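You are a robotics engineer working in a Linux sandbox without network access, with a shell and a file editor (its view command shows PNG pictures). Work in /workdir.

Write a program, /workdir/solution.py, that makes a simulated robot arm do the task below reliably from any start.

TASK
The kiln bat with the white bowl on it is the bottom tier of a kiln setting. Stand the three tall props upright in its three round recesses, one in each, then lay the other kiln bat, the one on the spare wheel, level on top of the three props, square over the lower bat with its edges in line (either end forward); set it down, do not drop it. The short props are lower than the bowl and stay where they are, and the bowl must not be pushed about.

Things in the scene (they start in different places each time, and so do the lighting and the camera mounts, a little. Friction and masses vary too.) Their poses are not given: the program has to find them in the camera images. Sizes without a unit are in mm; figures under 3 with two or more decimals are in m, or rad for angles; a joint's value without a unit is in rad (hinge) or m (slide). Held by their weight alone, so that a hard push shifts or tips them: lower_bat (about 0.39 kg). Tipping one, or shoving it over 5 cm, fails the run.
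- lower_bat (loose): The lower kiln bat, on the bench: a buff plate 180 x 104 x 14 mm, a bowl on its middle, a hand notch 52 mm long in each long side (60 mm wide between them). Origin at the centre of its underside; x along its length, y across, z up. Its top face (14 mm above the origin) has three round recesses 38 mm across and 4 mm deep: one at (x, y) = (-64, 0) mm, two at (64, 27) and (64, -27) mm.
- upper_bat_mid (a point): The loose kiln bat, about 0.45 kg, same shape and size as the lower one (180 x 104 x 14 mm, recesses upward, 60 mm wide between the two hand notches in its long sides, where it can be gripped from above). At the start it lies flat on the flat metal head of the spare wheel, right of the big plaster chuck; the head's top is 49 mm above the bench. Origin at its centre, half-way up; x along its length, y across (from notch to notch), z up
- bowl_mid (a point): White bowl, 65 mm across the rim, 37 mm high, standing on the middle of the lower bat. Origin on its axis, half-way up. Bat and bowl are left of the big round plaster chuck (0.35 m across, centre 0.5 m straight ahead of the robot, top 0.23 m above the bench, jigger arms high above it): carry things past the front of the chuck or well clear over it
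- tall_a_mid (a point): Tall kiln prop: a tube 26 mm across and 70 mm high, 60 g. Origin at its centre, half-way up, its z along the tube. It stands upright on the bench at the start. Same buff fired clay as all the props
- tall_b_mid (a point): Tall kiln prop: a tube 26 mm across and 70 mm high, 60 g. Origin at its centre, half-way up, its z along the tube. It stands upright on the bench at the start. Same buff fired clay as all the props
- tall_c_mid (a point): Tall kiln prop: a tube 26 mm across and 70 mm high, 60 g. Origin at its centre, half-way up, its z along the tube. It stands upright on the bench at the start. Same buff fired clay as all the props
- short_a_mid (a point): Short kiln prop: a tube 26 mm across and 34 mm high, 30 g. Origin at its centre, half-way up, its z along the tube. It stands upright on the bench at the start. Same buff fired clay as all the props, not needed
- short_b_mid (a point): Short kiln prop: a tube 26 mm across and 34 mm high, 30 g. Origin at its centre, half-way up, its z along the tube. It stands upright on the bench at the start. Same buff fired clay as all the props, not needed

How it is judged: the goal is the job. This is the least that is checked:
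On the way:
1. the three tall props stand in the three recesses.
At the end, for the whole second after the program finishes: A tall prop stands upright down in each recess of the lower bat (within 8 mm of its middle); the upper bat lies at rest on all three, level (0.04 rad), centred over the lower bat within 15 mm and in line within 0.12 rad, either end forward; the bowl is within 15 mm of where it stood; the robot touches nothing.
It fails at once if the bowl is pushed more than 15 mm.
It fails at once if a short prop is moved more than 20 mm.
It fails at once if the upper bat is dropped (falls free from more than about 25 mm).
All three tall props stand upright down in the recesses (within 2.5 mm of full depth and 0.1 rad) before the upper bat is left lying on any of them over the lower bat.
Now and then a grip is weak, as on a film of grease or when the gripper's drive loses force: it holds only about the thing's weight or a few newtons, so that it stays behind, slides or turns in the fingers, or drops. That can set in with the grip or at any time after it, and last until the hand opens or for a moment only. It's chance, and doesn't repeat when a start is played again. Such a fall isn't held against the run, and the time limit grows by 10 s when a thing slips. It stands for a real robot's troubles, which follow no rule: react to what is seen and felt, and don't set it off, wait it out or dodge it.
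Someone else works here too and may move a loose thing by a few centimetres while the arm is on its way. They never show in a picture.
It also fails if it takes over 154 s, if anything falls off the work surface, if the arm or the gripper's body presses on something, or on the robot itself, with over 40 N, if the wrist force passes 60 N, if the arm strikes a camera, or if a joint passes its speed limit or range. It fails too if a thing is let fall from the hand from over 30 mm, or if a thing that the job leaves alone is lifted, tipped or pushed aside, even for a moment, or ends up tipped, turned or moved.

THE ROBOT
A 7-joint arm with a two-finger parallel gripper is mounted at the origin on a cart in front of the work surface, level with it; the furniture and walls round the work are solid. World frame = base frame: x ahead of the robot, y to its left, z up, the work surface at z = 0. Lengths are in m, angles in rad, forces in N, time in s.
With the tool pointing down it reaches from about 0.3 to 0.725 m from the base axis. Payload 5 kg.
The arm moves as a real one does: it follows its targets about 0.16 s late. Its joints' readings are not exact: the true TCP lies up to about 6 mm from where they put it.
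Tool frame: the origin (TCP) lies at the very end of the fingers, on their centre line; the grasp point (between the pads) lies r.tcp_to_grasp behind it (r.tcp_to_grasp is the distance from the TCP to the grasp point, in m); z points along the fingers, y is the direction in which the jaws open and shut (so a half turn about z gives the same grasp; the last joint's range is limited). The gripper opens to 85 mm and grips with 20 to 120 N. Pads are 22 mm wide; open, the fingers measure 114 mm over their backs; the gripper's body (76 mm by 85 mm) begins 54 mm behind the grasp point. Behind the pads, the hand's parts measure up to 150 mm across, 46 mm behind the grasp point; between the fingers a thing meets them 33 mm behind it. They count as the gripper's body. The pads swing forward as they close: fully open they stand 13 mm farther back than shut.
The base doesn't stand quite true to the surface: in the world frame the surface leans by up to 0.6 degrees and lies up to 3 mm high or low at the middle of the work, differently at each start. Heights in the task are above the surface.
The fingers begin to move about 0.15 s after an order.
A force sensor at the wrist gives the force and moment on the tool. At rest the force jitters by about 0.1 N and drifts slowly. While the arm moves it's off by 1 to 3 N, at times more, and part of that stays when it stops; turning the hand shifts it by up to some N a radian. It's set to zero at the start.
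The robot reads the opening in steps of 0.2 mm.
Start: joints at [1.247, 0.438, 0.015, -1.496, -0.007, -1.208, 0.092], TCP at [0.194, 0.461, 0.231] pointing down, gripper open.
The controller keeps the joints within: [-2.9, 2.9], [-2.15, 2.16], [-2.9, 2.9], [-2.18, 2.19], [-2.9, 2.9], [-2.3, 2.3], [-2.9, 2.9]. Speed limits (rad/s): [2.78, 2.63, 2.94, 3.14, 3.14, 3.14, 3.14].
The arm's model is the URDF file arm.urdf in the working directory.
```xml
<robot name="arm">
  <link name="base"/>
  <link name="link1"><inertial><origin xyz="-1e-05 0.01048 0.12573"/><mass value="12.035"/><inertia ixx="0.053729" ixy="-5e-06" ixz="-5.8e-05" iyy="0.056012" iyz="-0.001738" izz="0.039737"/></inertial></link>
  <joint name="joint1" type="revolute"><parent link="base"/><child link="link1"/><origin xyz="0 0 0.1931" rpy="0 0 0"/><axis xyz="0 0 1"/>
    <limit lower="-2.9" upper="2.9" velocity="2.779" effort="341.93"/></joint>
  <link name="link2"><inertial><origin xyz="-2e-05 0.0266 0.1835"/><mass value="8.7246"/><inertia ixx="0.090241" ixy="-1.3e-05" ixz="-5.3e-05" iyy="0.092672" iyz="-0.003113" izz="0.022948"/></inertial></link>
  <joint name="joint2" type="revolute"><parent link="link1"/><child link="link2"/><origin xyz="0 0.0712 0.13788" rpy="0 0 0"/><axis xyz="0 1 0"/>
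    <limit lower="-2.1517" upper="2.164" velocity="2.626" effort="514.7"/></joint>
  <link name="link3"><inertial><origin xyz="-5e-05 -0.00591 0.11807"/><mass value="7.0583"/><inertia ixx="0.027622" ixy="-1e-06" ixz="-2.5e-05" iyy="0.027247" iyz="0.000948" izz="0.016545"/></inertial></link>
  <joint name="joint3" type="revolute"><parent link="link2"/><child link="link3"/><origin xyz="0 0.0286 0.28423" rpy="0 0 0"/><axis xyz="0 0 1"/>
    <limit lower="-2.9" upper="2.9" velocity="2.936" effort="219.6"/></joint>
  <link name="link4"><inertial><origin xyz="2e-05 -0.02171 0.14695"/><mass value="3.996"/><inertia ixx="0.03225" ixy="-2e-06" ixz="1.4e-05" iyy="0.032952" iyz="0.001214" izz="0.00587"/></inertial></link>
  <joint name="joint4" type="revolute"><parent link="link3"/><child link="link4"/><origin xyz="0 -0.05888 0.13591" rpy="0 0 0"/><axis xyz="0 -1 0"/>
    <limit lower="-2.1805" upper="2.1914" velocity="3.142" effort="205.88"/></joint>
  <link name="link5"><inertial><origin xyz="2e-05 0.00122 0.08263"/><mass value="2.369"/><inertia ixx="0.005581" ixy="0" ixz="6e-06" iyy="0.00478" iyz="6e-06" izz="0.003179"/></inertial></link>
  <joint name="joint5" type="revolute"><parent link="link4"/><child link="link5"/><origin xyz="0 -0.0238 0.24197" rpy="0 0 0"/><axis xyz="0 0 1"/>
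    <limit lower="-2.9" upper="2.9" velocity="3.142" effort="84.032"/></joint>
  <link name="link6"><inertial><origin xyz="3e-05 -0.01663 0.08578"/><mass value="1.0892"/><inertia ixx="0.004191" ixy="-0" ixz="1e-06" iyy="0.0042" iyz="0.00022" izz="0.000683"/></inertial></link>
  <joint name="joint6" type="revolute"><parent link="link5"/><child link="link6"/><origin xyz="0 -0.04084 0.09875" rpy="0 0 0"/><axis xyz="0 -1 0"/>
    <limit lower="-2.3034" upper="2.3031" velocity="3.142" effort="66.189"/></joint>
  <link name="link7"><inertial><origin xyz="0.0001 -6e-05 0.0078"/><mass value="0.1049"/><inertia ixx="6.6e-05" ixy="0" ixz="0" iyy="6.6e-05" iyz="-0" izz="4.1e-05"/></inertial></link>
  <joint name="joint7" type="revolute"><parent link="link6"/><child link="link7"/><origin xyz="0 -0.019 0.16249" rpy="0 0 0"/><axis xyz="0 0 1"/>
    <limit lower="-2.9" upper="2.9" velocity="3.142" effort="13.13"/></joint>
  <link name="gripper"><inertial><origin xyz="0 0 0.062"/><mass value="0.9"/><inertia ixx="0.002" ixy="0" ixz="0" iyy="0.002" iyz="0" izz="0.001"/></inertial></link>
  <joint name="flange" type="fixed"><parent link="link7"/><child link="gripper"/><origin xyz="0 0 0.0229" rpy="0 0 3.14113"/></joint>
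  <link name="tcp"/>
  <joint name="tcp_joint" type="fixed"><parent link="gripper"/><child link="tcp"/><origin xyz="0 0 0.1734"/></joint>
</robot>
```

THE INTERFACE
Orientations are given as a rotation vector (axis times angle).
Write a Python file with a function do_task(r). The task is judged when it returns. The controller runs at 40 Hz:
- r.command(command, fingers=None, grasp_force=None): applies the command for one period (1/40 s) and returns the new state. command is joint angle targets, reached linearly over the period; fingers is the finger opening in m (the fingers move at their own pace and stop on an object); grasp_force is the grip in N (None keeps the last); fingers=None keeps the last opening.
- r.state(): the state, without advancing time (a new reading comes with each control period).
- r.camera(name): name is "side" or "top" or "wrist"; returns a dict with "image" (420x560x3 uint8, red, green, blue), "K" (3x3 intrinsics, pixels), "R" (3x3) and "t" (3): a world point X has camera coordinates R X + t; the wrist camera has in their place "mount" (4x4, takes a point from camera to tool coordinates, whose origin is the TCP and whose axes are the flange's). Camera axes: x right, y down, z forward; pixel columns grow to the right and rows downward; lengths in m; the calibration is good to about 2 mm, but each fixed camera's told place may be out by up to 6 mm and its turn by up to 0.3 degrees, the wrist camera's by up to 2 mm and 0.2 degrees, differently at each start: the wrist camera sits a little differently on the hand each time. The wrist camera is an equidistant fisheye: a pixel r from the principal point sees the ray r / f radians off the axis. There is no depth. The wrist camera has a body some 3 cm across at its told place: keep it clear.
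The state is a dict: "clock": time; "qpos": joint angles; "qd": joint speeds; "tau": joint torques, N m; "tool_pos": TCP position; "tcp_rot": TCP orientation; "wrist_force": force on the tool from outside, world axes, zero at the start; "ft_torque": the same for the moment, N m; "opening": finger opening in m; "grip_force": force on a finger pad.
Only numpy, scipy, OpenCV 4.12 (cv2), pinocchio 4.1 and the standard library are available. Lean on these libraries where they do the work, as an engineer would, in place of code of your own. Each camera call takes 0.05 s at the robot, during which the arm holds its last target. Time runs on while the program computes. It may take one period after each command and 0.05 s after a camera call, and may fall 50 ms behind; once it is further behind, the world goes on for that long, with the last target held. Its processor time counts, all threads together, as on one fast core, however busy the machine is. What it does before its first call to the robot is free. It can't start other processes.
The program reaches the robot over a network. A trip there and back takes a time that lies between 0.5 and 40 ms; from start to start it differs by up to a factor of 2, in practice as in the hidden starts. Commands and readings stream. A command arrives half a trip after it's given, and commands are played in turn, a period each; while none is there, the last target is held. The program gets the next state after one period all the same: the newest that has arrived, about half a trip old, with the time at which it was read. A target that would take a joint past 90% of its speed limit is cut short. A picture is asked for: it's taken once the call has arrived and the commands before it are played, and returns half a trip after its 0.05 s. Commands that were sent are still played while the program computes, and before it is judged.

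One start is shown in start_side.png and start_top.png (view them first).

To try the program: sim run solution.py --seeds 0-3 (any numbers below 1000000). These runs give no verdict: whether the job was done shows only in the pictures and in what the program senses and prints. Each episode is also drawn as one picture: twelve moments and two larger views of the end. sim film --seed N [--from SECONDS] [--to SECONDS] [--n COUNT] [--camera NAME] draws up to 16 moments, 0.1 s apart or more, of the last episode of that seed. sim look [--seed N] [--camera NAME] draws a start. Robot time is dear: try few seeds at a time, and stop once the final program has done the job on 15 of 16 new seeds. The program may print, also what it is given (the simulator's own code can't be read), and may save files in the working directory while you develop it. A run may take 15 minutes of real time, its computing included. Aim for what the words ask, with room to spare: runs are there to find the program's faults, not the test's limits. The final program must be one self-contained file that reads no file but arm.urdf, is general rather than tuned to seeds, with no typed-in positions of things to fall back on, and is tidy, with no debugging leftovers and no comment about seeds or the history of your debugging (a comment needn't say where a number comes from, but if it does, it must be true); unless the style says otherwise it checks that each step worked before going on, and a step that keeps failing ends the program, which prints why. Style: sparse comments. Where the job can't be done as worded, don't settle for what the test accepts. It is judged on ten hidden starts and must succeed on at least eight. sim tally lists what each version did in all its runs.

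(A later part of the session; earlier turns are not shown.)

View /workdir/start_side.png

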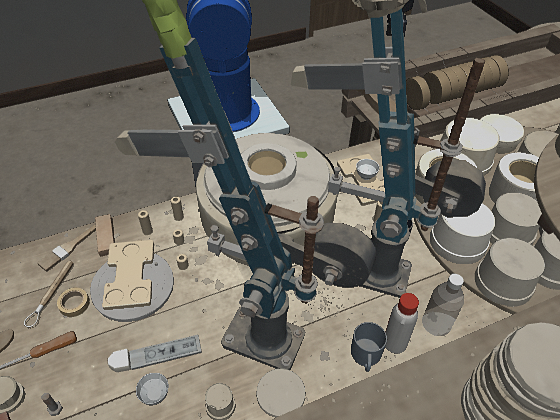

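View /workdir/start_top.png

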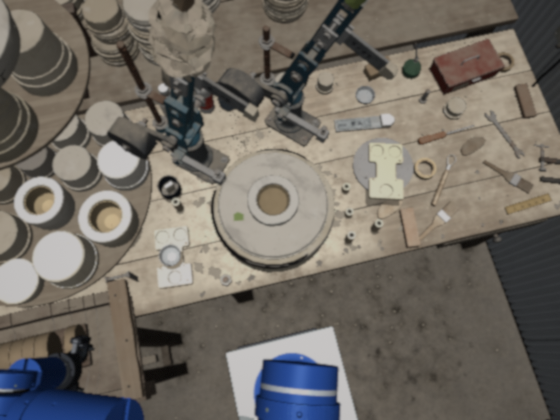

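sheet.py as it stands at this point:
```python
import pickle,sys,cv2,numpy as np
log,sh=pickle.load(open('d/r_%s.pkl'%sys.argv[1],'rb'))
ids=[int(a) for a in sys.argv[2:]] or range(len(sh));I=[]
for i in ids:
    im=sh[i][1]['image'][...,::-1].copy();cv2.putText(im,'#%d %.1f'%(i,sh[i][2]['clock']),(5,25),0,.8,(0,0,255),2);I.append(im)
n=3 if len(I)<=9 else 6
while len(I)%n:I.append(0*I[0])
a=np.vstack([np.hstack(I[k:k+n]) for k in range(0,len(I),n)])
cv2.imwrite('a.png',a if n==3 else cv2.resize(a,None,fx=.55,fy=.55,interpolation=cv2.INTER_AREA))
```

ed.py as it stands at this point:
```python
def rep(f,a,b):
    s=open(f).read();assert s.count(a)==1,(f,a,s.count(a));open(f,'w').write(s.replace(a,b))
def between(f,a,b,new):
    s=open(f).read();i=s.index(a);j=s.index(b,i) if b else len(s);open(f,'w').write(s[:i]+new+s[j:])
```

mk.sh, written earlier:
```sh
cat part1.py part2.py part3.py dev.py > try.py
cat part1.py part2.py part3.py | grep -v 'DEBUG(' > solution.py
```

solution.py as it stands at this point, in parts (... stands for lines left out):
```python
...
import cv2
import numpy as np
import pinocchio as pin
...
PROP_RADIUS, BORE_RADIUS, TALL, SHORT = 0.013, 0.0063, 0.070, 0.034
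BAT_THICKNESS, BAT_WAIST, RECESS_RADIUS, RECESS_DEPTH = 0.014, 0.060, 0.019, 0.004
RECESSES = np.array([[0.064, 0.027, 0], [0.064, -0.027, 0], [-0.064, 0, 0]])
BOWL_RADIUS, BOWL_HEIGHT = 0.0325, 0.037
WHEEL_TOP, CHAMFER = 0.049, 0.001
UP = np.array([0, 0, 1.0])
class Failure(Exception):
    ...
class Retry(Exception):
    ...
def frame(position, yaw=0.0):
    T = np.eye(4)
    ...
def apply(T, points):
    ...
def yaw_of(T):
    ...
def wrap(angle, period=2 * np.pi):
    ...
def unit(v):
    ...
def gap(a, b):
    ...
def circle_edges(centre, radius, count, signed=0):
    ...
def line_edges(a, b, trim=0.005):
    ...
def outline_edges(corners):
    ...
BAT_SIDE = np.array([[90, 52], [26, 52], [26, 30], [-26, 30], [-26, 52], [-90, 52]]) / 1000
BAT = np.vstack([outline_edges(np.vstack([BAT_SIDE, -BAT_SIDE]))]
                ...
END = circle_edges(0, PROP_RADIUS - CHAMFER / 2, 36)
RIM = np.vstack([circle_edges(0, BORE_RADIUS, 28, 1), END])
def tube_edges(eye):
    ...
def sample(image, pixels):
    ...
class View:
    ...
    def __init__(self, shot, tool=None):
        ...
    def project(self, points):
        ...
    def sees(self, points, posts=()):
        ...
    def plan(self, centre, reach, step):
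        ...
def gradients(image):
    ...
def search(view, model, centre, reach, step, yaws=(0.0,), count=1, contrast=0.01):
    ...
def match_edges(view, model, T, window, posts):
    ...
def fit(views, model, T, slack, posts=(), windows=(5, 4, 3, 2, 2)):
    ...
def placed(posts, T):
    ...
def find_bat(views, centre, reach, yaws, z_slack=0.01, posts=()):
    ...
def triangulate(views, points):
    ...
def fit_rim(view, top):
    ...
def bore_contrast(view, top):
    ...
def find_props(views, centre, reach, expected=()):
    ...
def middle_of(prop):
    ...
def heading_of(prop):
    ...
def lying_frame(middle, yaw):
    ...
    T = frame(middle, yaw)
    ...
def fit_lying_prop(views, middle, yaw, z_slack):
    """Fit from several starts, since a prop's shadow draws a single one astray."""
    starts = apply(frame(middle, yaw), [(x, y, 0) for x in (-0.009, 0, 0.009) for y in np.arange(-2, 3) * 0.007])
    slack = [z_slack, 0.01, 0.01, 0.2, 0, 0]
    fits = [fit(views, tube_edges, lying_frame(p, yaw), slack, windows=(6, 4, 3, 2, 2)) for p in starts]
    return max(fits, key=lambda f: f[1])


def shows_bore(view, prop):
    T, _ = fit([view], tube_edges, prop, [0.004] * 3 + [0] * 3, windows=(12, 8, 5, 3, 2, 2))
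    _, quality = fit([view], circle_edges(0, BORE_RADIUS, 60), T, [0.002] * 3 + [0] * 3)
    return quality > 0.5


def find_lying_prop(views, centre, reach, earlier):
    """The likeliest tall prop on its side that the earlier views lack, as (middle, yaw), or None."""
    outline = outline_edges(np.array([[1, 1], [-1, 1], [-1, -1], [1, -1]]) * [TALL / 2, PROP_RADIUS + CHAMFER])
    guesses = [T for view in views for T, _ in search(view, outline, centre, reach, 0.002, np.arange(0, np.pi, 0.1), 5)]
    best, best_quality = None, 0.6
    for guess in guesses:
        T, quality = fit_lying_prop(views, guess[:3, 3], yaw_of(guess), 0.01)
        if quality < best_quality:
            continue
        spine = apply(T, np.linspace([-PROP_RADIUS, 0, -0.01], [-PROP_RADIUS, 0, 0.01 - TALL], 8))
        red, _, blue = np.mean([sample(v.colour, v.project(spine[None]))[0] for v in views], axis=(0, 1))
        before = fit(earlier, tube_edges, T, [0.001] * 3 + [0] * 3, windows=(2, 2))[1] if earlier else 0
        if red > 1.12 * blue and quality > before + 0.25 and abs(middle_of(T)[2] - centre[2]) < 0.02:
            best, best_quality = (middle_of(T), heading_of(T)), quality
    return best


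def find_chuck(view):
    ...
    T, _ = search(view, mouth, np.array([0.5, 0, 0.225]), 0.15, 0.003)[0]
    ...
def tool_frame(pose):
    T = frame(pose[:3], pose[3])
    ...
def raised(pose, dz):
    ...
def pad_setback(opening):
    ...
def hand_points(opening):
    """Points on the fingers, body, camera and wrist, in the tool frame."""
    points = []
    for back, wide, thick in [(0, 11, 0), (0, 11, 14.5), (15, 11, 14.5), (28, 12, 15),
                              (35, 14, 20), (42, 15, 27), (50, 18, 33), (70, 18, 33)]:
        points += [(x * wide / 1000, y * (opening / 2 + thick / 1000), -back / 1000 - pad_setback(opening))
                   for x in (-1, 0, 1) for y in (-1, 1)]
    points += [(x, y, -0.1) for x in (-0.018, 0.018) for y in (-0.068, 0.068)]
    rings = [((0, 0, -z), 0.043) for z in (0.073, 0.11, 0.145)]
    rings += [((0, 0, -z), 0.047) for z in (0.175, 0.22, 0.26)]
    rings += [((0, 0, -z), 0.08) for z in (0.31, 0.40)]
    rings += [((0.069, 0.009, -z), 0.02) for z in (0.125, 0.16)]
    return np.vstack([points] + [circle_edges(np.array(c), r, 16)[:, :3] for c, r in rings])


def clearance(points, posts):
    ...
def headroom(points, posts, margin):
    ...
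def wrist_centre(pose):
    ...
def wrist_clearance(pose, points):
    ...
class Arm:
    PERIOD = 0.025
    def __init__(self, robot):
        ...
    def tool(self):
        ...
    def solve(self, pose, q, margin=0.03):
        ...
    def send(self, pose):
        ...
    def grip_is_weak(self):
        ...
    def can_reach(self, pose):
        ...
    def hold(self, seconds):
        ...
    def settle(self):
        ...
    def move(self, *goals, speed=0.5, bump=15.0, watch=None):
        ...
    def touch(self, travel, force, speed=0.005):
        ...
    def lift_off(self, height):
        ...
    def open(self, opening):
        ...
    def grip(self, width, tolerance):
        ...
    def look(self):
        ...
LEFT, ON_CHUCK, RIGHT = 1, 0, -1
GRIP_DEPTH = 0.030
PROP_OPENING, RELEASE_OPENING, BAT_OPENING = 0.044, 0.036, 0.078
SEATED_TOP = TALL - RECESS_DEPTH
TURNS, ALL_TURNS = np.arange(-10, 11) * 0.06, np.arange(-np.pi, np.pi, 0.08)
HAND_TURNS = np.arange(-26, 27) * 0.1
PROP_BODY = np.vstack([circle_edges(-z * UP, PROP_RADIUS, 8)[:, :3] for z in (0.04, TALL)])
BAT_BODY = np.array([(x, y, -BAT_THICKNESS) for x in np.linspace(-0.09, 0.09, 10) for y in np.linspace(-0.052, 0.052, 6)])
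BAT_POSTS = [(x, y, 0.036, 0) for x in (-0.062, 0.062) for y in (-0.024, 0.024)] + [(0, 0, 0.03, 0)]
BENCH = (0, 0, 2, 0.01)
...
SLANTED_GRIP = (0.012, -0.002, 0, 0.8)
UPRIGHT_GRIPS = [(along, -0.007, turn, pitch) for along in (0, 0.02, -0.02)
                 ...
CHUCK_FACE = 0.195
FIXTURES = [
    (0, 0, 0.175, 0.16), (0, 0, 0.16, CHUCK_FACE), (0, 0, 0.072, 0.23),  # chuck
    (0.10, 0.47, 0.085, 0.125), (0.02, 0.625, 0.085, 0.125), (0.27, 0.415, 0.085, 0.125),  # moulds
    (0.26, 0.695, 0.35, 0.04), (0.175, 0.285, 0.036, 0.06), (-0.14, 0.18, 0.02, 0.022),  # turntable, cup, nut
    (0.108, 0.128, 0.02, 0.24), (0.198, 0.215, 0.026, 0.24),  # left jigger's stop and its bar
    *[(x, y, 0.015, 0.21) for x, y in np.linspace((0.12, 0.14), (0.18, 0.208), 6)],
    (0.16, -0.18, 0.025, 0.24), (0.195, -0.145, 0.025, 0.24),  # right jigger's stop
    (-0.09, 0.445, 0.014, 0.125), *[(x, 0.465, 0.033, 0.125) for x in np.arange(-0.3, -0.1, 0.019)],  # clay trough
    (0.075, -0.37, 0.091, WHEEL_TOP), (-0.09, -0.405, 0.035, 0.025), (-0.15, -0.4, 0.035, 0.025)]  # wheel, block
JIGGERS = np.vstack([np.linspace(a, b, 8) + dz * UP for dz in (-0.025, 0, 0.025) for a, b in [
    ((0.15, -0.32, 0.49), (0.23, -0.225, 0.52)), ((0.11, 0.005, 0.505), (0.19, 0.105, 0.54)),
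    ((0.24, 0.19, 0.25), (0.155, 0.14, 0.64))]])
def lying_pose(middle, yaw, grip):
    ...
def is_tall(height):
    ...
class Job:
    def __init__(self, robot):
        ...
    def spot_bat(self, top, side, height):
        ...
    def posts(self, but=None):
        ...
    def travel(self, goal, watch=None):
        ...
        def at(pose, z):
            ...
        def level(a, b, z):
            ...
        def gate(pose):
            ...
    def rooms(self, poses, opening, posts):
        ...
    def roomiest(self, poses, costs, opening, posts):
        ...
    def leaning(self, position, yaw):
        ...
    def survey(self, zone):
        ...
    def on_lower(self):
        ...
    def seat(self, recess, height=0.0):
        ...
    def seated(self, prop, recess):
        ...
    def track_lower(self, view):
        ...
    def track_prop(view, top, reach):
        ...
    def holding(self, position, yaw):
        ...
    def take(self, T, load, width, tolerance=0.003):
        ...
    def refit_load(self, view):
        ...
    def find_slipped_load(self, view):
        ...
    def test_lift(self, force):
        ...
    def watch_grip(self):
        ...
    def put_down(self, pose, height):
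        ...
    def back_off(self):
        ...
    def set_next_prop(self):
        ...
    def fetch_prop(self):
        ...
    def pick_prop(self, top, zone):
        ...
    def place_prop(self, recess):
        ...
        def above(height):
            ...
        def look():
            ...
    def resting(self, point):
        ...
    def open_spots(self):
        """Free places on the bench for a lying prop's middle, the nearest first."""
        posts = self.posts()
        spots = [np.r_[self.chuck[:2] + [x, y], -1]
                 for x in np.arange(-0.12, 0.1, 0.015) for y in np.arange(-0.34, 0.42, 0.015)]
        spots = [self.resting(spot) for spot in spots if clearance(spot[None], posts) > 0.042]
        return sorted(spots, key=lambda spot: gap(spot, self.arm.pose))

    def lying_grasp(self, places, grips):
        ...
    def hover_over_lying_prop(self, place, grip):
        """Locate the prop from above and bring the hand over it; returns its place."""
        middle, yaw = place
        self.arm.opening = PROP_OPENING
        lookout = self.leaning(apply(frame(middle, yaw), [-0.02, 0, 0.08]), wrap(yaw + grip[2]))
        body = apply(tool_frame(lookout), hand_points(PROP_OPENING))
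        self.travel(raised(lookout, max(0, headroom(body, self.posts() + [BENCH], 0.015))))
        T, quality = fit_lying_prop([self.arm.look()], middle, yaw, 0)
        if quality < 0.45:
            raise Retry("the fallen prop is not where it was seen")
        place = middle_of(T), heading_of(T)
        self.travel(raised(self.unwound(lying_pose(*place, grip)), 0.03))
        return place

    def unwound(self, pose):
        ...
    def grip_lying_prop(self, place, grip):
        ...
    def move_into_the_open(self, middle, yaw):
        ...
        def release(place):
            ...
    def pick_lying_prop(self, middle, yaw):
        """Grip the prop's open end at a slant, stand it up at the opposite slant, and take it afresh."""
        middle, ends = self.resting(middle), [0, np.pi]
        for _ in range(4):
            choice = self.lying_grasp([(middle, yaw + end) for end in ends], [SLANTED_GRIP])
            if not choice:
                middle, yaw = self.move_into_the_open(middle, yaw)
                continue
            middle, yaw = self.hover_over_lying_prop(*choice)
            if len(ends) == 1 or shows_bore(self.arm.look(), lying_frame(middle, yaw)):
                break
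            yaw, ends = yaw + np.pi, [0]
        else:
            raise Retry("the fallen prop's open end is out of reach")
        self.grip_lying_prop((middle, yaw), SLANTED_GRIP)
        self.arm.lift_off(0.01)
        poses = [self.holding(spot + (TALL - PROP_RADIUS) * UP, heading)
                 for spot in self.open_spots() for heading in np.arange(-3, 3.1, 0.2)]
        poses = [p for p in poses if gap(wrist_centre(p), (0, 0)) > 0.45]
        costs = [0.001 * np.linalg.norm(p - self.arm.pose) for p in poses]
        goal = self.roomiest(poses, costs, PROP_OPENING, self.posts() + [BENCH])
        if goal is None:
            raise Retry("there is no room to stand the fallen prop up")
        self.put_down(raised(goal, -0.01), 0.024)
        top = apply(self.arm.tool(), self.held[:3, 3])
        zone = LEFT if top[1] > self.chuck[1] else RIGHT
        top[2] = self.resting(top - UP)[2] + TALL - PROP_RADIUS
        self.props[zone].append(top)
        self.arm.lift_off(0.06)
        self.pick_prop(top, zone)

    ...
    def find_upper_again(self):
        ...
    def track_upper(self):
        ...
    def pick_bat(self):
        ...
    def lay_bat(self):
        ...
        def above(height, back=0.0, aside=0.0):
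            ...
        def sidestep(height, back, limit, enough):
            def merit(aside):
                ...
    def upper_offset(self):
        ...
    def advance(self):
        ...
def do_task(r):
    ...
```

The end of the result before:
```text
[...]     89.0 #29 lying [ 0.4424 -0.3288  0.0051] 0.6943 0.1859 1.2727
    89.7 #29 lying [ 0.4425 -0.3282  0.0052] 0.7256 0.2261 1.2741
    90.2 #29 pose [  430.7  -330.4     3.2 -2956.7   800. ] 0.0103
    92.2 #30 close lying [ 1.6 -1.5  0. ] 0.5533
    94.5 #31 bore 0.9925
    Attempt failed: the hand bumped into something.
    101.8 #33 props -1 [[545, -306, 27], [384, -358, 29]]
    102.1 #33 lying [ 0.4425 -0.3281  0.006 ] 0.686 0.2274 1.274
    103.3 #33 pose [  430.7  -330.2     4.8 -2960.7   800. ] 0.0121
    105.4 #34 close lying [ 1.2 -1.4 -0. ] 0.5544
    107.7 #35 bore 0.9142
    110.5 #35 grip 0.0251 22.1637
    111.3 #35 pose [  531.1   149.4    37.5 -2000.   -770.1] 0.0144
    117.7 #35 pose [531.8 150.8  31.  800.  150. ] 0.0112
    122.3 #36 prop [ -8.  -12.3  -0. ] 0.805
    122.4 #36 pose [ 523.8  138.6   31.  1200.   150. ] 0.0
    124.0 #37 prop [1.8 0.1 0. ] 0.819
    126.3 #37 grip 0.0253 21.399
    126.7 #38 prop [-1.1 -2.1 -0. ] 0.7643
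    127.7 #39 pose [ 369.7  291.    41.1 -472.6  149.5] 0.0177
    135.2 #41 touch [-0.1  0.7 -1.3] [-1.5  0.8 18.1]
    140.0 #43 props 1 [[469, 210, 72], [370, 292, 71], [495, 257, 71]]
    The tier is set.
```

```bash
cd /workdir; python3 sheet.py 53046 28 31 30; cp a.png c1.png; python3 - <<'E'
import pickle,cv2,numpy as np
I=[cv2.resize(pickle.load(open('d/r_%s.pkl'%f,'rb'))[1][i][1]['image'][120:260,160:347,::-1],(560,420),interpolation=cv2.INTER_CUBIC) for f,i in(('53046',28),('16339',30),('31931',31))]
cv2.imwrite('a.png',np.vstack([cv2.imread('c1.png'),np.hstack(I)]))
E
```

View /workdir/a.png

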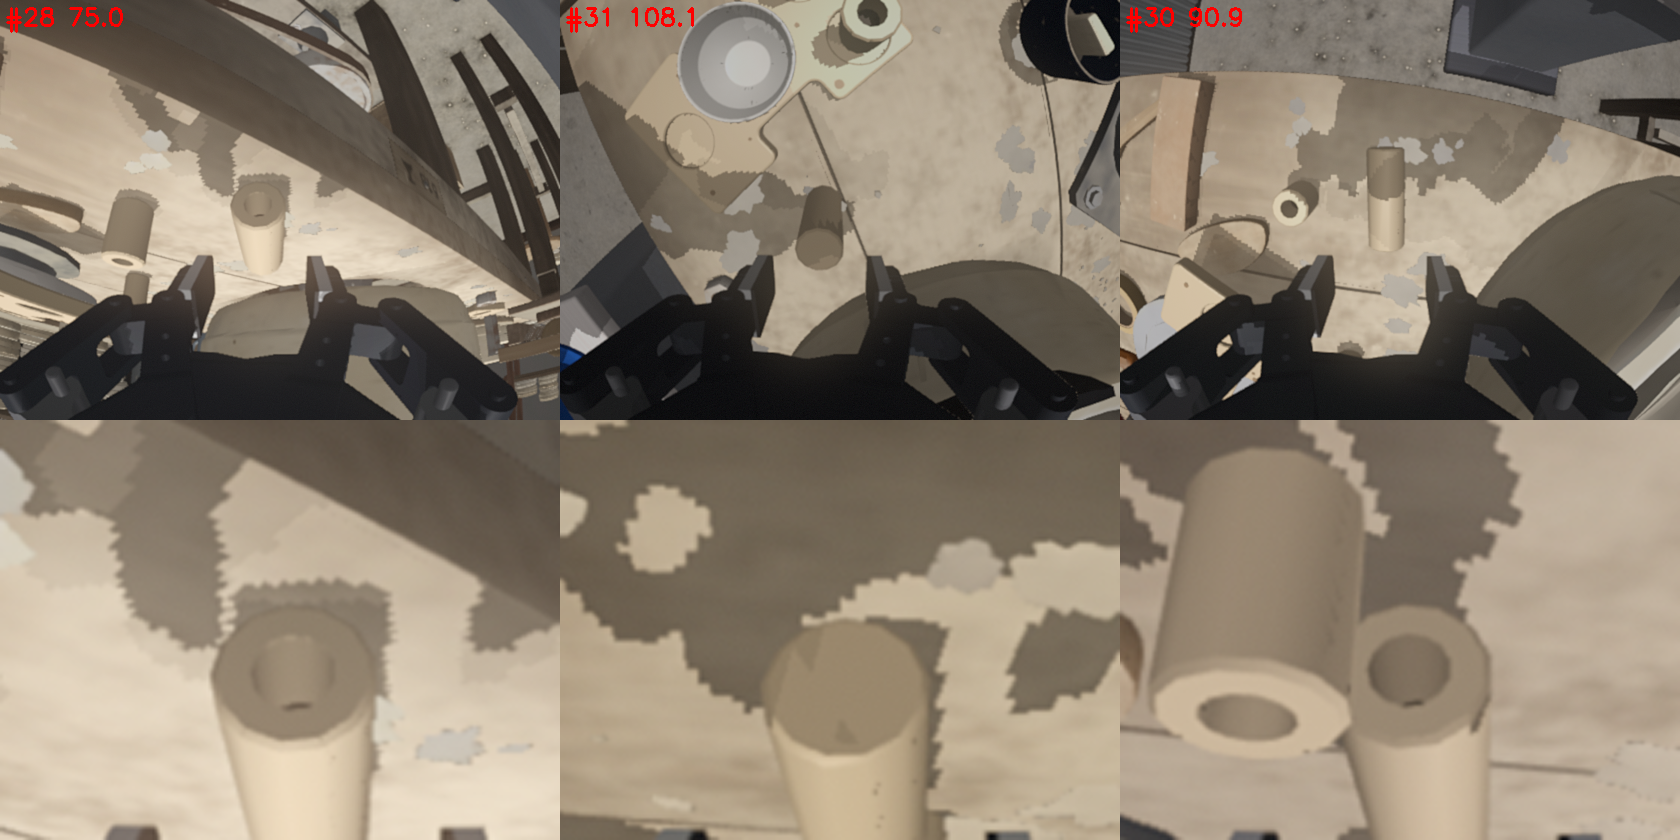

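```bash
cd /workdir; python3 - <<'E'
from ed import *
between('part1.py','def shows_bore','def find_lying_prop','''def shows_bore(view, prop):
    bore, shifts = circle_edges(0, BORE_RADIUS, 60), np.arange(-2, 3) * 0.0025
    quality = max(fit([view], bore, prop @ frame([x, y, 0]), [0.002, 0.002, 0, 0, 0, 0])[1]
                  for x in shifts for y in shifts)
    DEBUG("bore", quality)
    return quality > 0.6


''')
between('part2.py','    points = []\n    for back','    return np.vstack([points]','''    points = []
    for back in (0, 15, 28, 35, 42, 50, 62, 75, 88, 100):
        wide = np.interp(back, [28, 50], [0.011, 0.018])
        thick = np.interp(back, [28, 50], [0.015, 0.033])
        outer = np.interp(back, [70, 100], [opening / 2 + thick, 0.068])
        points += [(x * wide, y, -back / 1000 - pad_setback(opening))
                   for x in (-1, 0, 1) for y in (-outer, -opening / 2, opening / 2, outer)]
    rings = [((0, 0, -z), 0.043) for z in np.linspace(0.073, 0.16, 7)]
    rings += [((0, 0, -z), 0.047) for z in (0.175, 0.2, 0.23, 0.26)]
    rings += [((0, 0, -z), 0.08) for z in (0.31, 0.40)]
    rings += [((0.069, 0.009, -z), 0.02) for z in (0.125, 0.143, 0.16)]
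''')
rep('part3.py','''        spots = [self.resting(spot) for spot in spots if clearance(spot[None], posts) > 0.042]''','''        spots = [self.resting(spot) for spot in spots
                 if gap(spot, self.chuck) > 0.235 and clearance(spot[None], posts) > 0.042]''')
rep('part3.py','''costs = [0.001 * np.linalg.norm(p - self.arm.pose) for p in poses]''','''costs = [0.01 * gap(p, self.arm.pose) + 0.0005 * abs(p[3] - self.arm.pose[3]) for p in poses]''')
rep('part3.py','''        if quality < 0.45:
            raise Retry("the fallen''','''        if quality < 0.4:
            raise Retry("the fallen''')
E
sh mk.sh; cat > t9.py <<'E'
import pickle
DEBUG=print
exec(open('part1.py').read())
def V(c,s):
    T=np.eye(4);T[:3,:3]=pin.exp3(s['tcp_rot']);T[:3,3]=s['tool_pos'];return View(c,T)
for f,i in(('53046',28),('16339',30),('31931',31),('31931',35),('78616',32)):
    v=V(*pickle.load(open('d/r_%s.pkl'%f,'rb'))[1][i][1:]);y=yaw_of(v.tool)
    shows_bore(v,lying_frame(apply(frame(v.tool[:3,3],y),[-.012,0,-.028]),y))
E
python3 t9.py; sed -n '/^class Arm/,$p' solution.py; awk 'length>120' solution.py
```

```text
bore 0.7407708878207399
bore 0.43905539449687725
bore 0.9923962295388657
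bore 0.9428641643462542
bore 0.38743649913067835
class Arm:
    PERIOD = 0.025

    def __init__(self, robot):
        self.model = pin.buildModelFromUrdf("arm.urdf")
        self.data = self.model.createData()
        self.tcp = self.model.getFrameId("tcp")
        self.robot = robot
        self.state = robot.state()
        self.q = np.array(self.state["qpos"])
        self.pose = np.r_[self.tool()[:3, 3], yaw_of(self.tool()), 0]
        self.opening, self.force = 0.085, 20
        self.held_width = None

    def tool(self):
        T = frame(self.state["tool_pos"])
        T[:3, :3] = pin.exp3(np.array(self.state["tcp_rot"]))
        return T

    def solve(self, pose, q, margin=0.03):
        goal, q = tool_frame(pose), q.copy()
        for _ in range(40):
            J = pin.computeFrameJacobian(self.model, self.data, q, self.tcp, pin.LOCAL_WORLD_ALIGNED)
            now = pin.updateFramePlacement(self.model, self.data, self.tcp)
            error = np.r_[goal[:3, 3] - now.translation, pin.log3(goal[:3, :3] @ now.rotation.T), -0.05 * q[2]]
            if np.abs(error[:6]).max() < 2e-5:
                return q if np.all(np.abs(q) < self.model.upperPositionLimit - margin) else None
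            step = np.linalg.solve(np.vstack([J, np.eye(7)[2]]), error)
            q += step / max(1, np.abs(step).max() / 0.4)
        return None

    def send(self, pose):
        q = self.solve(pose, self.q)
        if q is None:
            raise Retry("a pose is out of reach")
        steps = int(np.max(np.abs(q - self.q) / (0.75 * self.model.velocityLimit * self.PERIOD))) + 1
        for target in np.linspace(self.q, q, steps + 1)[1:]:
            self.state = self.robot.command(target, fingers=self.opening, grasp_force=self.force)
        self.q, self.pose = q, np.array(pose)
        if self.held_width and self.state["opening"] < self.held_width - 0.008:
            self.held_width = None
            raise Retry("the load slipped out of the fingers")

    def grip_is_weak(self):
        return self.held_width is not None and self.state["grip_force"] < self.force / 2

    def can_reach(self, pose):
        """Whether the hand can get to pose and rise from it, with a margin at the joint limits."""
        q = self.q
        for step in [*np.linspace(self.pose, pose, 10), *np.linspace(pose, raised(pose, 0.16), 5)]:
            q = self.solve(step, q, margin=0.07)
            if q is None or q[5] > -0.25:  # a straight wrist is singular
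                return False
        return True

    def hold(self, seconds):
        for _ in range(round(seconds / self.PERIOD)):
            self.send(self.pose)

    def settle(self):
        self.hold(0.3)
        for _ in range(20):
            if np.abs(self.state["qd"]).max() < 0.012:
                break
            self.send(self.pose)

    def move(self, *goals, speed=0.5, bump=15.0, watch=None):
        """Minimum-jerk legs through the goals, overlapped to round the corners."""
        accel = 0.9 if self.held_width else 1.6
        legs = [leg for leg in np.diff([self.pose, *goals], axis=0) if np.abs(leg).max() > 1e-6]
        if not legs:
            return
        legs = np.array(legs)
        length, turn = np.linalg.norm(legs[:, :3], axis=1), np.hypot(legs[:, 3], 2 * legs[:, 4])
        spans = np.max([1.875 * length / speed, np.sqrt(5.8 * length / accel),
                        turn * 0.9, np.sqrt(turn * 0.8), 0.15 + 0 * turn], axis=0)
        starts = np.r_[0, np.cumsum(spans[:-1] - 0.45 * np.minimum(spans[:-1], spans[1:]))]
        origin, rest = self.pose, self.state["wrist_force"]
        trail = [origin] * 16
        for t in np.arange(0, starts[-1] + spans[-1], self.PERIOD) + self.PERIOD:
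            s = np.clip((t - starts) / spans, 0, 1)
            trail.append(origin + (s ** 3 * (10 - 15 * s + 6 * s * s)) @ legs)
            self.send(trail[-1])
            if watch:
                watch()
            force = self.state["wrist_force"]
            if min(np.linalg.norm(force - rest), np.linalg.norm(force)) > bump:
                self.send(trail[-16])
                self.settle()
                raise Retry("the hand bumped into something")

    def touch(self, travel, force, speed=0.005):
        """Sink until the hand is pushed up by force; False if it met nothing."""
        self.hold(0.25)
        rest = self.state["wrist_force"][2]
        for tick in range(int(travel / speed / self.PERIOD) + 8, 0, -1):
            self.send(raised(self.pose, -speed * self.PERIOD * (tick > 8)))
            if self.state["wrist_force"][2] - rest > force:
                self.send(raised(self.pose, 0.3 * speed))
                self.hold(0.1)
                return True
        return False

    def lift_off(self, height):
        """Rise slowly, since the joints stick on reversing and a quick start swings the hand."""
        z = self.tool()[2, 3]
        for _ in range(40):
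            self.send(raised(self.pose, 0.0005))
            if self.tool()[2, 3] > z + 0.0015:
                break
        self.move(raised(self.pose, max(z + height - self.pose[2], 0)), speed=0.15)

    def open(self, opening):
        self.opening, self.held_width = opening, None
        for _ in range(60):
            self.send(self.pose)
            if abs(self.state["opening"] - opening) < 0.002:
                return

    def grip(self, width, tolerance):
        """Close slowly and lightly: the pads swing forward and press the load on its support."""
        self.force, wide = 22, self.opening
        while self.opening > width - 0.008 and self.state["wrist_force"][2] < 25:
            self.opening -= 0.0012
            self.send(self.pose)
        self.hold(0.3)
        if abs(self.state["opening"] - width) > tolerance:
            self.open(wide)
            raise Retry("the fingers did not close on the expected width")
        self.opening, self.held_width = 0.0, width

    def look(self):
        self.settle()
        shot = self.robot.camera("wrist")
        self.state = self.robot.state()
        return View(shot, self.tool())


LEFT, ON_CHUCK, RIGHT = 1, 0, -1
GRIP_DEPTH = 0.030
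PROP_OPENING, RELEASE_OPENING, BAT_OPENING = 0.044, 0.036, 0.078
SEATED_TOP = TALL - RECESS_DEPTH
TURNS, ALL_TURNS = np.arange(-10, 11) * 0.06, np.arange(-np.pi, np.pi, 0.08)
HAND_TURNS = np.arange(-26, 27) * 0.1
PROP_BODY = np.vstack([circle_edges(-z * UP, PROP_RADIUS, 8)[:, :3] for z in (0.04, TALL)])
BAT_BODY = np.array([(x, y, -BAT_THICKNESS) for x in np.linspace(-0.09, 0.09, 10) for y in np.linspace(-0.052, 0.052, 6)])
BAT_POSTS = [(x, y, 0.036, 0) for x in (-0.062, 0.062) for y in (-0.024, 0.024)] + [(0, 0, 0.03, 0)]
BENCH = (0, 0, 2, 0.01)

# Grips on a lying prop: (along, up, turn, pitch) from its middle.
SLANTED_GRIP = (0.012, -0.002, 0, 0.8)
UPRIGHT_GRIPS = [(along, -0.007, turn, pitch) for along in (0, 0.02, -0.02)
                 for turn in (0, 0.35, -0.35) for pitch in (0, 0.25, -0.25)]

# Keep-out zones for the workshop's fixtures, placed from the chuck's axis: (x, y, radius, top).
CHUCK_FACE = 0.195
FIXTURES = [
    (0, 0, 0.175, 0.16), (0, 0, 0.16, CHUCK_FACE), (0, 0, 0.072, 0.23),  # chuck
    (0.10, 0.47, 0.085, 0.125), (0.02, 0.625, 0.085, 0.125), (0.27, 0.415, 0.085, 0.125),  # moulds
    (0.26, 0.695, 0.35, 0.04), (0.175, 0.285, 0.036, 0.06), (-0.14, 0.18, 0.02, 0.022),  # turntable, cup, nut
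    (0.108, 0.128, 0.02, 0.24), (0.198, 0.215, 0.026, 0.24),  # left jigger's stop and its bar
    *[(x, y, 0.015, 0.21) for x, y in np.linspace((0.12, 0.14), (0.18, 0.208), 6)],
    (0.16, -0.18, 0.025, 0.24), (0.195, -0.145, 0.025, 0.24),  # right jigger's stop
    (-0.09, 0.445, 0.014, 0.125), *[(x, 0.465, 0.033, 0.125) for x in np.arange(-0.3, -0.1, 0.019)],  # clay trough
    (0.075, -0.37, 0.091, WHEEL_TOP), (-0.09, -0.405, 0.035, 0.025), (-0.15, -0.4, 0.035, 0.025)]  # wheel, block
JIGGERS = np.vstack([np.linspace(a, b, 8) + dz * UP for dz in (-0.025, 0, 0.025) for a, b in [
    ((0.15, -0.32, 0.49), (0.23, -0.225, 0.52)), ((0.11, 0.005, 0.505), (0.19, 0.105, 0.54)),
    ((0.24, 0.19, 0.25), (0.155, 0.14, 0.64))]])


def lying_pose(middle, yaw, grip):
    along, up, turn, pitch = grip
    return np.r_[apply(frame(middle, yaw), [along, 0, up]), wrap(yaw + turn), pitch]


def is_tall(height):
    return height > SHORT + 0.014


class Job:
    def __init__(self, robot):
        self.arm = Arm(robot)
        top = View(robot.camera("top"))
        self.chuck = find_chuck(top)
        self.fixtures = (np.array(FIXTURES) + [*self.chuck[:2], 0, 0]).tolist()
        self.jiggers = JIGGERS + [*self.chuck[:2], 0]
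        self.props = {LEFT: [], ON_CHUCK: [], RIGHT: []}
        self.views, self.first_views = {}, {}
        self.left_is_known = False
        self.lower = self.spot_bat(top, LEFT, BAT_THICKNESS)
        self.upper = self.spot_bat(top, RIGHT, WHEEL_TOP + BAT_THICKNESS)
        # The load's frame in the hand, its outline, and the hand pose that it was taken at.
        self.held = self.load = self.origin = None

    def spot_bat(self, top, side, height):
        centre = np.r_[self.chuck[:2] + [0, side * 0.36], height]
        T, quality = find_bat([top], centre, 0.14, ALL_TURNS, z_slack=0)
        if quality < 0.3:
            raise Failure("a bat was not found")
        return T

    # Getting about

    def posts(self, but=None):
        """What stands on the bench, as upright cylinders (x, y, radius, top)."""
        posts = self.fixtures + placed(BAT_POSTS + [(0, 0, BOWL_RADIUS, BOWL_HEIGHT)], self.lower)
        posts += [(*p[:2], PROP_RADIUS, p[2]) for props in self.props.values() for p in props
                  if but is None or gap(p, but) > 0.02]
        return posts if self.upper is None else posts + placed(BAT_POSTS, self.upper)

    def travel(self, goal, watch=None):
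        """Up, across and down; the chuck is crossed at its front, away from the jigger arms."""
        arm, posts = self.arm, self.posts() + [BENCH]
        body = hand_points(max(arm.opening, arm.state["opening"]))
        if arm.held_width:
            body = np.vstack([body, apply(self.held, self.load)])

        def at(pose, z):
            return np.r_[pose[:2], z, pose[3:]]

        def level(a, b, z):
            swept = np.vstack([apply(tool_frame(at(p, 0)), body) for p in np.linspace(a, b, 16)])
            return max(z, headroom(swept, posts, 0.02))

        def gate(pose):
            y = self.chuck[1] + np.clip(pose[1] - self.chuck[1], -0.28, 0.28)
            return np.r_[self.chuck[0] - 0.085, y, 0, np.clip(pose[3], -2.1, 2.1), np.clip(pose[4], -0.25, 0.25)]

        start, goal = arm.pose, np.array(goal, float)
        if gap(start, goal) < 0.008 and np.abs(start - goal)[3:].max() < 0.1:
            path = []
        elif (start[1] - self.chuck[1]) * (goal[1] - self.chuck[1]) > 0:
            z = level(start, goal, min(start[2], goal[2]))
            path = [at(start, max(z, start[2])), at(goal, max(z, goal[2]))]
        else:
            a, b = gate(start), gate(goal)
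            z = level(a, b, 0.25) + 0.012
            path = [at(start, level(start, a, start[2])), at(a, z), at(b, z), at(goal, level(b, goal, goal[2]))]
        arm.move(*path, goal, watch=watch)

    def rooms(self, poses, opening, posts):
        body = hand_points(opening)
        return np.array([min(clearance(apply(tool_frame(p), body), posts), wrist_clearance(p, self.jiggers))
                         if abs(p[3] - np.arctan2(p[1], p[0])) < 2.6 else -1 for p in poses])

    def roomiest(self, poses, costs, opening, posts):
        """Of the reachable poses, the one with the most room for the least cost, or None."""
        rooms = self.rooms(poses, opening, posts)
        for i in np.argsort(costs - np.minimum(rooms, 0.01), kind="stable"):
            if rooms[i] > -0.002 and self.arm.can_reach(poses[i]):
                return poses[i]
        return None

    def leaning(self, position, yaw):
        """A hand pose at position, leant back as far as the jiggers demand."""
        for pitch in np.arange(0, -0.4, -0.02):
            pose = np.r_[position, yaw, pitch]
            if all(wrist_clearance(raised(pose, dz), self.jiggers) > 0.012 for dz in (0, 0.04, 0.08)):
                return pose
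        raise Retry("a jigger arm is in the way")

    # Looking

    def survey(self, zone):
        """Find the upright props in a zone from two viewpoints, and the lower bat if it is there."""
        x, y = self.chuck[:2]
        if zone == ON_CHUCK:
            centre = np.array([x, y, CHUCK_FACE])
            poses = [[x - 0.1, y + dy, 0.34, 0, 0] for dy in (0.05, -0.05)]
        else:
            y += 0.27 if zone == LEFT else -0.22
            centre = np.array([x, y + zone * 0.05, 0])
            poses = [[x + dx, y, 0.21, zone * np.pi / 2, 0] for dx in (-0.1, 0)]
        if gap(poses[1], self.arm.pose) < min(0.2, gap(poses[0], self.arm.pose)):
            poses.reverse()
        self.arm.opening = 0.085
        views = []
        for pose in poses:
            self.travel(pose)
            views.append(self.arm.look())
        self.views[zone] = views, centre
        if zone != ON_CHUCK:
            self.first_views.setdefault(zone, views)
        self.props[zone] = find_props(views, centre + (TALL + SHORT) / 2 * UP, 0.19, self.props[zone])
        if zone == LEFT:
            T, quality = find_bat(views, self.lower[:3, 3], 0.07, yaw_of(self.lower) + TURNS, posts=self.on_lower())
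            if quality < 0.5:
                raise Retry("the lower bat was not seen")
            self.lower = T

    def on_lower(self):
        """What stands on the lower bat, as posts in its frame."""
        local = [apply(np.linalg.inv(self.lower), p) for p in self.props[LEFT]]
        return [(0, 0, BOWL_RADIUS, BOWL_HEIGHT)] + [
            (x, y, PROP_RADIUS, z) for x, y, z in local if abs(x) < 0.09 and abs(y) < 0.052]

    def seat(self, recess, height=0.0):
        """Where a prop's top is when its foot is height above the floor of the recess."""
        return apply(self.lower, recess + (SEATED_TOP + height) * UP)

    def seated(self, prop, recess):
        seat = self.seat(recess)
        return gap(prop, seat) < 0.0075 and abs(prop[2] - seat[2]) < 0.008

    def track_lower(self, view):
        """Bring the lower bat's pose up to date from a close view, past the prop in the hand."""
        x, y, z = apply(np.linalg.inv(self.lower) @ view.tool, self.held[:3, 3])
        posts = self.on_lower() + [(x, y, PROP_RADIUS, z)]
        T, quality = fit([view], BAT, self.lower, [0.003, 0.003, 0, 0, 0, 0.002],
                         placed(posts, self.lower), (7, 5, 4, 3, 2, 2))
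        moved, rival = find_bat([view], self.lower[:3, 3], 0.06, yaw_of(self.lower) + TURNS, 0, posts)
        if rival > max(quality + 0.15, 0.65):
            T, quality = moved, rival
        if quality < 0.5:
            raise Retry("the lower bat was not seen")
        self.lower = T

    @staticmethod
< truncated lines 324-394 >
... is held and rise clear."""
        arm = self.arm
        self.left_is_known = arm.pose[1] < self.chuck[1] - 0.15
        if arm.held_width:
            self.put_down(self.origin, GRIP_DEPTH)
        arm.lift_off(np.clip(0.14 - arm.pose[2], 0.01, 0.1))

    # The props

    def set_next_prop(self):
        """Fill one recess; True if all three were seen to be filled already."""
        if not self.left_is_known:
            self.survey(LEFT)
        self.left_is_known = False
        empty = [c for c in RECESSES if not any(self.seated(p, c) for p in self.props[LEFT])]
        if empty:
            self.fetch_prop()
            self.place_prop(max(empty, key=lambda c: (c[0], gap(self.seat(c), self.chuck))))
        return not empty

    def fetch_prop(self):
        for zones in [(LEFT, RIGHT), (ON_CHUCK,)]:
            for zone in zones:
                if zone != LEFT:
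                    self.survey(zone)
                floor = self.views[zone][1][2]
                loose = [p for p in self.props[zone] if is_tall(p[2] - floor)
                         and not any(self.seated(p, c) for c in RECESSES)]
                if loose:
                    return self.pick_prop(max(loose, key=lambda p: gap(p, self.chuck)), zone)
            for zone in reversed(zones):
                views, centre = self.views[zone]
                lying = find_lying_prop(views, centre + PROP_RADIUS * UP, 0.13 if zone == ON_CHUCK else 0.19,
                                        earlier=self.first_views.get(zone))
                if lying:
                    return self.pick_lying_prop(*lying)
        raise Retry("no loose tall prop was found")

    def pick_prop(self, top, zone):
        arm = self.arm
        outward = np.arctan2(*(top - self.chuck)[1::-1]) if zone == RIGHT else 0.0
        options = np.array([(0, 0, up, turn, pitch) for up in (0, 0.012) for turn in HAND_TURNS
                            for pitch in (0, 0.15, -0.15, -0.3)])
        for _ in range(3):
            grasp = self.roomiest(np.r_[top - GRIP_DEPTH * UP, outward, 0] + options,
                                  np.abs(options) @ [0, 0, 0.4, 0.003, 0.03], PROP_OPENING, self.posts(but=top))
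            if grasp is None:
                raise Retry("there is no room to grip the prop")
            arm.opening = PROP_OPENING
            self.travel(np.r_[top + 0.02 * UP, grasp[3:]])
            top[:] = self.track_prop(arm.look(), top, 0.035)
            if gap(top, grasp) < 0.005:
                break
        else:
            raise Retry("the prop does not stay put")
        grasp[:2] = top[:2]
        arm.move(np.r_[top + 0.012 * UP, grasp[3:]], grasp, speed=0.08, bump=6)
        arm.settle()
        self.take(frame(top, grasp[3]), PROP_BODY, 2 * PROP_RADIUS)
        self.props[zone] = [p for p in self.props[zone] if p is not top]
        view = arm.look()
        self.held = np.linalg.inv(view.tool) @ frame(self.track_prop(view, top, 0.008), grasp[3])
        self.test_lift(45)

    def place_prop(self, recess):
        arm = self.arm
        yaws = wrap(yaw_of(self.lower), np.pi) + HAND_TURNS
        pose = self.roomiest([self.holding(self.seat(recess), yaw) for yaw in yaws],
                             0.003 * np.abs(HAND_TURNS), RELEASE_OPENING, self.posts())
        if pose is None:
            raise Retry("there is no room for the hand at the recess")

        def above(height):
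            return self.holding(self.seat(recess, height), pose[3])

        def look():
            view = arm.look()
            self.refit_load(view)
            self.track_lower(view)

        self.travel(above(0.08), self.watch_grip)
        for _ in range(3):
            look()
            if gap(arm.pose, above(0)) > 0.006:
                arm.move(above(0.08))
            arm.move(above(0.075), above(0.014), speed=0.15, bump=8)
            look()
            if gap(arm.pose, above(0)) < 0.008:
                break
            arm.lift_off(0.066)
        else:
            raise Retry("the lower bat does not stay put")
        arm.move(above(0.009), speed=0.03)
        arm.touch(0.015, 2.5)
        arm.open(RELEASE_OPENING)
        self.props[LEFT].append(self.seat(recess))
        arm.lift_off(0.05)

    # A fallen prop

    def resting(self, point):
        """The middle of a prop lying at point: at bench level, unless it is clearly higher."""
        floor = self.lower[2, 3] - BAT_THICKNESS
        if point[1] < self.chuck[1] and self.props[RIGHT]:
            floor = np.mean([p[2] - (TALL if is_tall(p[2]) else SHORT) for p in self.props[RIGHT]])
        z = floor + PROP_RADIUS
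        return np.r_[point[:2], z if point[2] < z + 0.007 else point[2] + 0.002]

    def open_spots(self):
        """Free places on the bench for a lying prop's middle, the nearest first."""
        posts = self.posts()
        spots = [np.r_[self.chuck[:2] + [x, y], -1]
                 for x in np.arange(-0.12, 0.1, 0.015) for y in np.arange(-0.34, 0.42, 0.015)]
        spots = [self.resting(spot) for spot in spots
                 if gap(spot, self.chuck) > 0.235 and clearance(spot[None], posts) > 0.042]
        return sorted(spots, key=lambda spot: gap(spot, self.arm.pose))

    def lying_grasp(self, places, grips):
        """The best pair of a place (middle, yaw) and a grip, or None."""
        pairs = [(place, grip) for place in places for grip in grips]
        poses = [lying_pose(*place, grip) for place, grip in pairs]
        costs = [np.abs(grip) @ [0.2, 0, 0.01, 0.01] for _, grip in pairs]
        posts = [post for post in self.posts() if post[3] > places[0][0][2] - 0.003]
        best = self.roomiest(poses, costs, PROP_OPENING, posts)
        return next((pair for pair, pose in zip(pairs, poses) if pose is best), None)

    def hover_over_lying_prop(self, place, grip):
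        """Locate the prop from above and bring the hand over it; returns its place."""
        middle, yaw = place
        self.arm.opening = PROP_OPENING
        lookout = self.leaning(apply(frame(middle, yaw), [-0.02, 0, 0.08]), wrap(yaw + grip[2]))
        body = apply(tool_frame(lookout), hand_points(PROP_OPENING))
        self.travel(raised(lookout, max(0, headroom(body, self.posts() + [BENCH], 0.015))))
        T, quality = fit_lying_prop([self.arm.look()], middle, yaw, 0)
        if quality < 0.4:
            raise Retry("the fallen prop is not where it was seen")
        place = middle_of(T), heading_of(T)
        self.travel(raised(self.unwound(lying_pose(*place, grip)), 0.03))
        return place

    def unwound(self, pose):
        yaw = self.arm.pose[3]
        return np.r_[pose[:3], yaw + wrap(pose[3] - yaw), pose[4]]

    def grip_lying_prop(self, place, grip):
        grasp = self.unwound(lying_pose(*place, grip))
        self.arm.hold(0.2)
        self.arm.move(grasp, speed=0.04, bump=6)
        self.arm.settle()
        self.take(lying_frame(place[0], grasp[3]), PROP_BODY, 2 * PROP_RADIUS, tolerance=0.008)

    def move_into_the_open(self, middle, yaw):
        """Lay the prop where the hand can slant over the end that is now towards yaw."""
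        start = self.lying_grasp([(middle, yaw), (middle, yaw + np.pi)], UPRIGHT_GRIPS)
        if not start:
            raise Retry("there is no room to pick up the fallen prop")
        (_, facing), (along, up, _, pitch) = start
        places = [(spot, heading) for spot in self.open_spots() for heading in np.arange(-3, 3.1, 0.3)]

        def release(place):
            return lying_pose(place[0], place[1] + facing - yaw, (along, up, 0, pitch))

        rooms = self.rooms([release(place) for place in places], PROP_OPENING, self.posts())
        places = [place for place, room in zip(places, rooms) if room > 0.008]
        goal = places and self.lying_grasp(places, [SLANTED_GRIP])
        if not goal:
            raise Retry("there is no open spot for the fallen prop")
        self.grip_lying_prop(self.hover_over_lying_prop(*start), start[1])
        self.arm.lift_off(0.01)
        self.put_down(raised(release(goal[0]), -0.01), 0.022)
        self.arm.lift_off(0.04)
        return goal[0]

    def pick_lying_prop(self, middle, yaw):
        """Grip the prop's open end at a slant, stand it up at the opposite slant, and take it afresh."""
        middle, ends = self.resting(middle), [0, np.pi]
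        for _ in range(4):
            choice = self.lying_grasp([(middle, yaw + end) for end in ends], [SLANTED_GRIP])
            if not choice:
                middle, yaw = self.move_into_the_open(middle, yaw)
                continue
            middle, yaw = self.hover_over_lying_prop(*choice)
            if len(ends) == 1 or shows_bore(self.arm.look(), lying_frame(middle, yaw)):
                break
            yaw, ends = yaw + np.pi, [0]
        else:
            raise Retry("the fallen prop's open end is out of reach")
        self.grip_lying_prop((middle, yaw), SLANTED_GRIP)
        self.arm.lift_off(0.01)
        poses = [self.holding(spot + (TALL - PROP_RADIUS) * UP, heading)
                 for spot in self.open_spots() for heading in np.arange(-3, 3.1, 0.2)]
        poses = [p for p in poses if gap(wrist_centre(p), (0, 0)) > 0.45]
        costs = [0.01 * gap(p, self.arm.pose) + 0.0005 * abs(p[3] - self.arm.pose[3]) for p in poses]
        goal = self.roomiest(poses, costs, PROP_OPENING, self.posts() + [BENCH])
        if goal is None:
            raise Retry("there is no room to stand the fallen prop up")
        self.put_down(raised(goal, -0.01), 0.024)
        top = apply(self.arm.tool(), self.held[:3, 3])
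        zone = LEFT if top[1] > self.chuck[1] else RIGHT
        top[2] = self.resting(top - UP)[2] + TALL - PROP_RADIUS
        self.props[zone].append(top)
        self.arm.lift_off(0.06)
        self.pick_prop(top, zone)

    # The upper bat

    def find_upper_again(self):
        """Look for the upper bat round where it left the hand."""
        arm = self.arm
        arm.opening = 0.085
        x, y, z, yaw, _ = arm.pose
        self.travel(self.leaning([min(x, self.chuck[0]), y, max(z, 0.19)], yaw))
        view = arm.look()
        floors = [0, WHEEL_TOP, BAT_THICKNESS + SEATED_TOP]
        if gap(arm.pose, self.chuck) < 0.2:
            floors += [CHUCK_FACE, self.chuck[2]]
        T, quality = max((find_bat([view], np.array([x, y, floor + BAT_THICKNESS]), 0.12, ALL_TURNS)
                          for floor in floors), key=lambda f: f[1])
        if quality < 0.6:
            raise Retry("the upper bat was not found lying flat")
        self.upper = T

    def track_upper(self):
        T, quality = find_bat([self.arm.look()], self.upper[:3, 3], 0.06, yaw_of(self.upper) + TURNS)
        self.upper = T if quality > 0.6 else None
        if self.upper is None:
            raise Retry("the upper bat is not where it was seen")

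    def pick_bat(self):
        arm = self.arm
        arm.opening = BAT_OPENING
        for back, height in [(0.04, 0.06)] + [(0, 0.012)] * 3:
            yaw = wrap(yaw_of(self.upper), np.pi)
            self.travel(self.leaning(apply(frame(self.upper[:3, 3], yaw), [-back, 0, height]), yaw))
            self.track_upper()
            if not back and gap(self.upper[:3, 3], arm.pose) < 0.005:
                break
        else:
            raise Retry("the upper bat does not stay put")
        grasp = np.r_[0, 0, 0, wrap(yaw_of(self.upper), np.pi), arm.pose[4]]
        depth = BAT_THICKNESS - 0.0025 - 0.011 * abs(grasp[4])
        grasp[:3] = apply(self.upper, [-0.001, 0, -depth]) + pad_setback(BAT_WAIST) * tool_frame(grasp)[:3, 2]
        arm.move(np.r_[grasp[:2], arm.pose[2], grasp[3:]], grasp, speed=0.05, bump=6)
        arm.settle()
        self.take(self.upper, BAT_BODY, BAT_WAIST)
        view = arm.look()
        T, _ = fit([view], BAT, self.upper, [0.005, 0.005, 0.001, 0, 0, 0.05], windows=(10, 6, 4, 3, 2, 2))
        self.held, self.upper = np.linalg.inv(view.tool) @ T, None
        self.test_lift(55)

    def lay_bat(self):
        arm = self.arm

        def above(height, back=0.0, aside=0.0):
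            yaw = wrap(yaw_of(self.lower) + yaw_of(self.held), np.pi)
            top = [-back, aside, SEATED_TOP + BAT_THICKNESS + height]
            return self.holding(apply(frame(self.lower[:3, 3], yaw), top), yaw)

        def sidestep(height, back, limit, enough):
            def merit(aside):
                outline = apply(tool_frame(above(height, back, aside)) @ self.held, BAT_BODY)
                return min(clearance(outline, self.fixtures), enough) - 0.1 * abs(aside)
            return max(np.linspace(-limit, limit, 13), key=merit)

        # Stopping short leaves the far props in sight beyond the bat's end.
        self.travel(above(0.022, 0.06, sidestep(0.022, 0.06, 0.06, 0.025)), self.watch_grip)
        view = arm.look()
        self.refit_load(view)
        seats = [self.seat(c) for c in RECESSES if self.seat(c)[0] > self.lower[0, 3]]
        rims = [fit([view], RIM, frame(s), [0.005, 0.005, 0, 0, 0, 0], windows=(10, 7, 5, 3, 2, 2)) for s in seats]
        if not any(quality > 0.55 for _, quality in rims):
            raise Retry("the props are not where they were seen")
        aside = sidestep(0, 0, 0.006, 0.008)
        arm.move(above(0.02, 0, aside), above(0.012, 0, aside), bump=8)
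        if not arm.touch(0.019, 5.5) and not arm.grip_is_weak():
            raise Retry("the upper bat did not meet the props")
        arm.open(BAT_OPENING)
        self.upper = arm.tool() @ self.held
        arm.lift_off(0.07)
        self.track_upper()

    def upper_offset(self):
        """The upper bat's distance, height and turn from its place on the props."""
        goal = apply(self.lower, (SEATED_TOP + BAT_THICKNESS) * UP)
        return np.abs([gap(self.upper[:3, 3], goal), self.upper[2, 3] - goal[2],
                       wrap(yaw_of(self.upper) - yaw_of(self.lower), np.pi)])

    def advance(self):
        """Do the next step of the job; True once the tier is seen to be complete."""
        if self.upper is None:
            self.find_upper_again()
        if np.all(self.upper_offset() < [0.011, 0.007, 0.07]):
            return True
        on_props = np.all(self.upper_offset()[:2] < [0.05, 0.007])
        if on_props or self.set_next_prop():
            self.pick_bat()
            self.lay_bat()
        return False


def do_task(r):
    try:
        job, failures = Job(r), 0
        while failures < 5:
            try:
                if failures:
                    job.back_off()
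                if job.advance():
                    print("The tier is set.")
                    return
                failures = 0
            except Retry as reason:
                failures += 1
                print(f"Attempt failed: {reason}.")
        raise Failure("the same step failed five times running")
    except Failure as reason:
        print(f"Giving up: {reason}.")
BAT_BODY = np.array([(x, y, -BAT_THICKNESS) for x in np.linspace(-0.09, 0.09, 10) for y in np.linspace(-0.052, 0.052, 6)])
```

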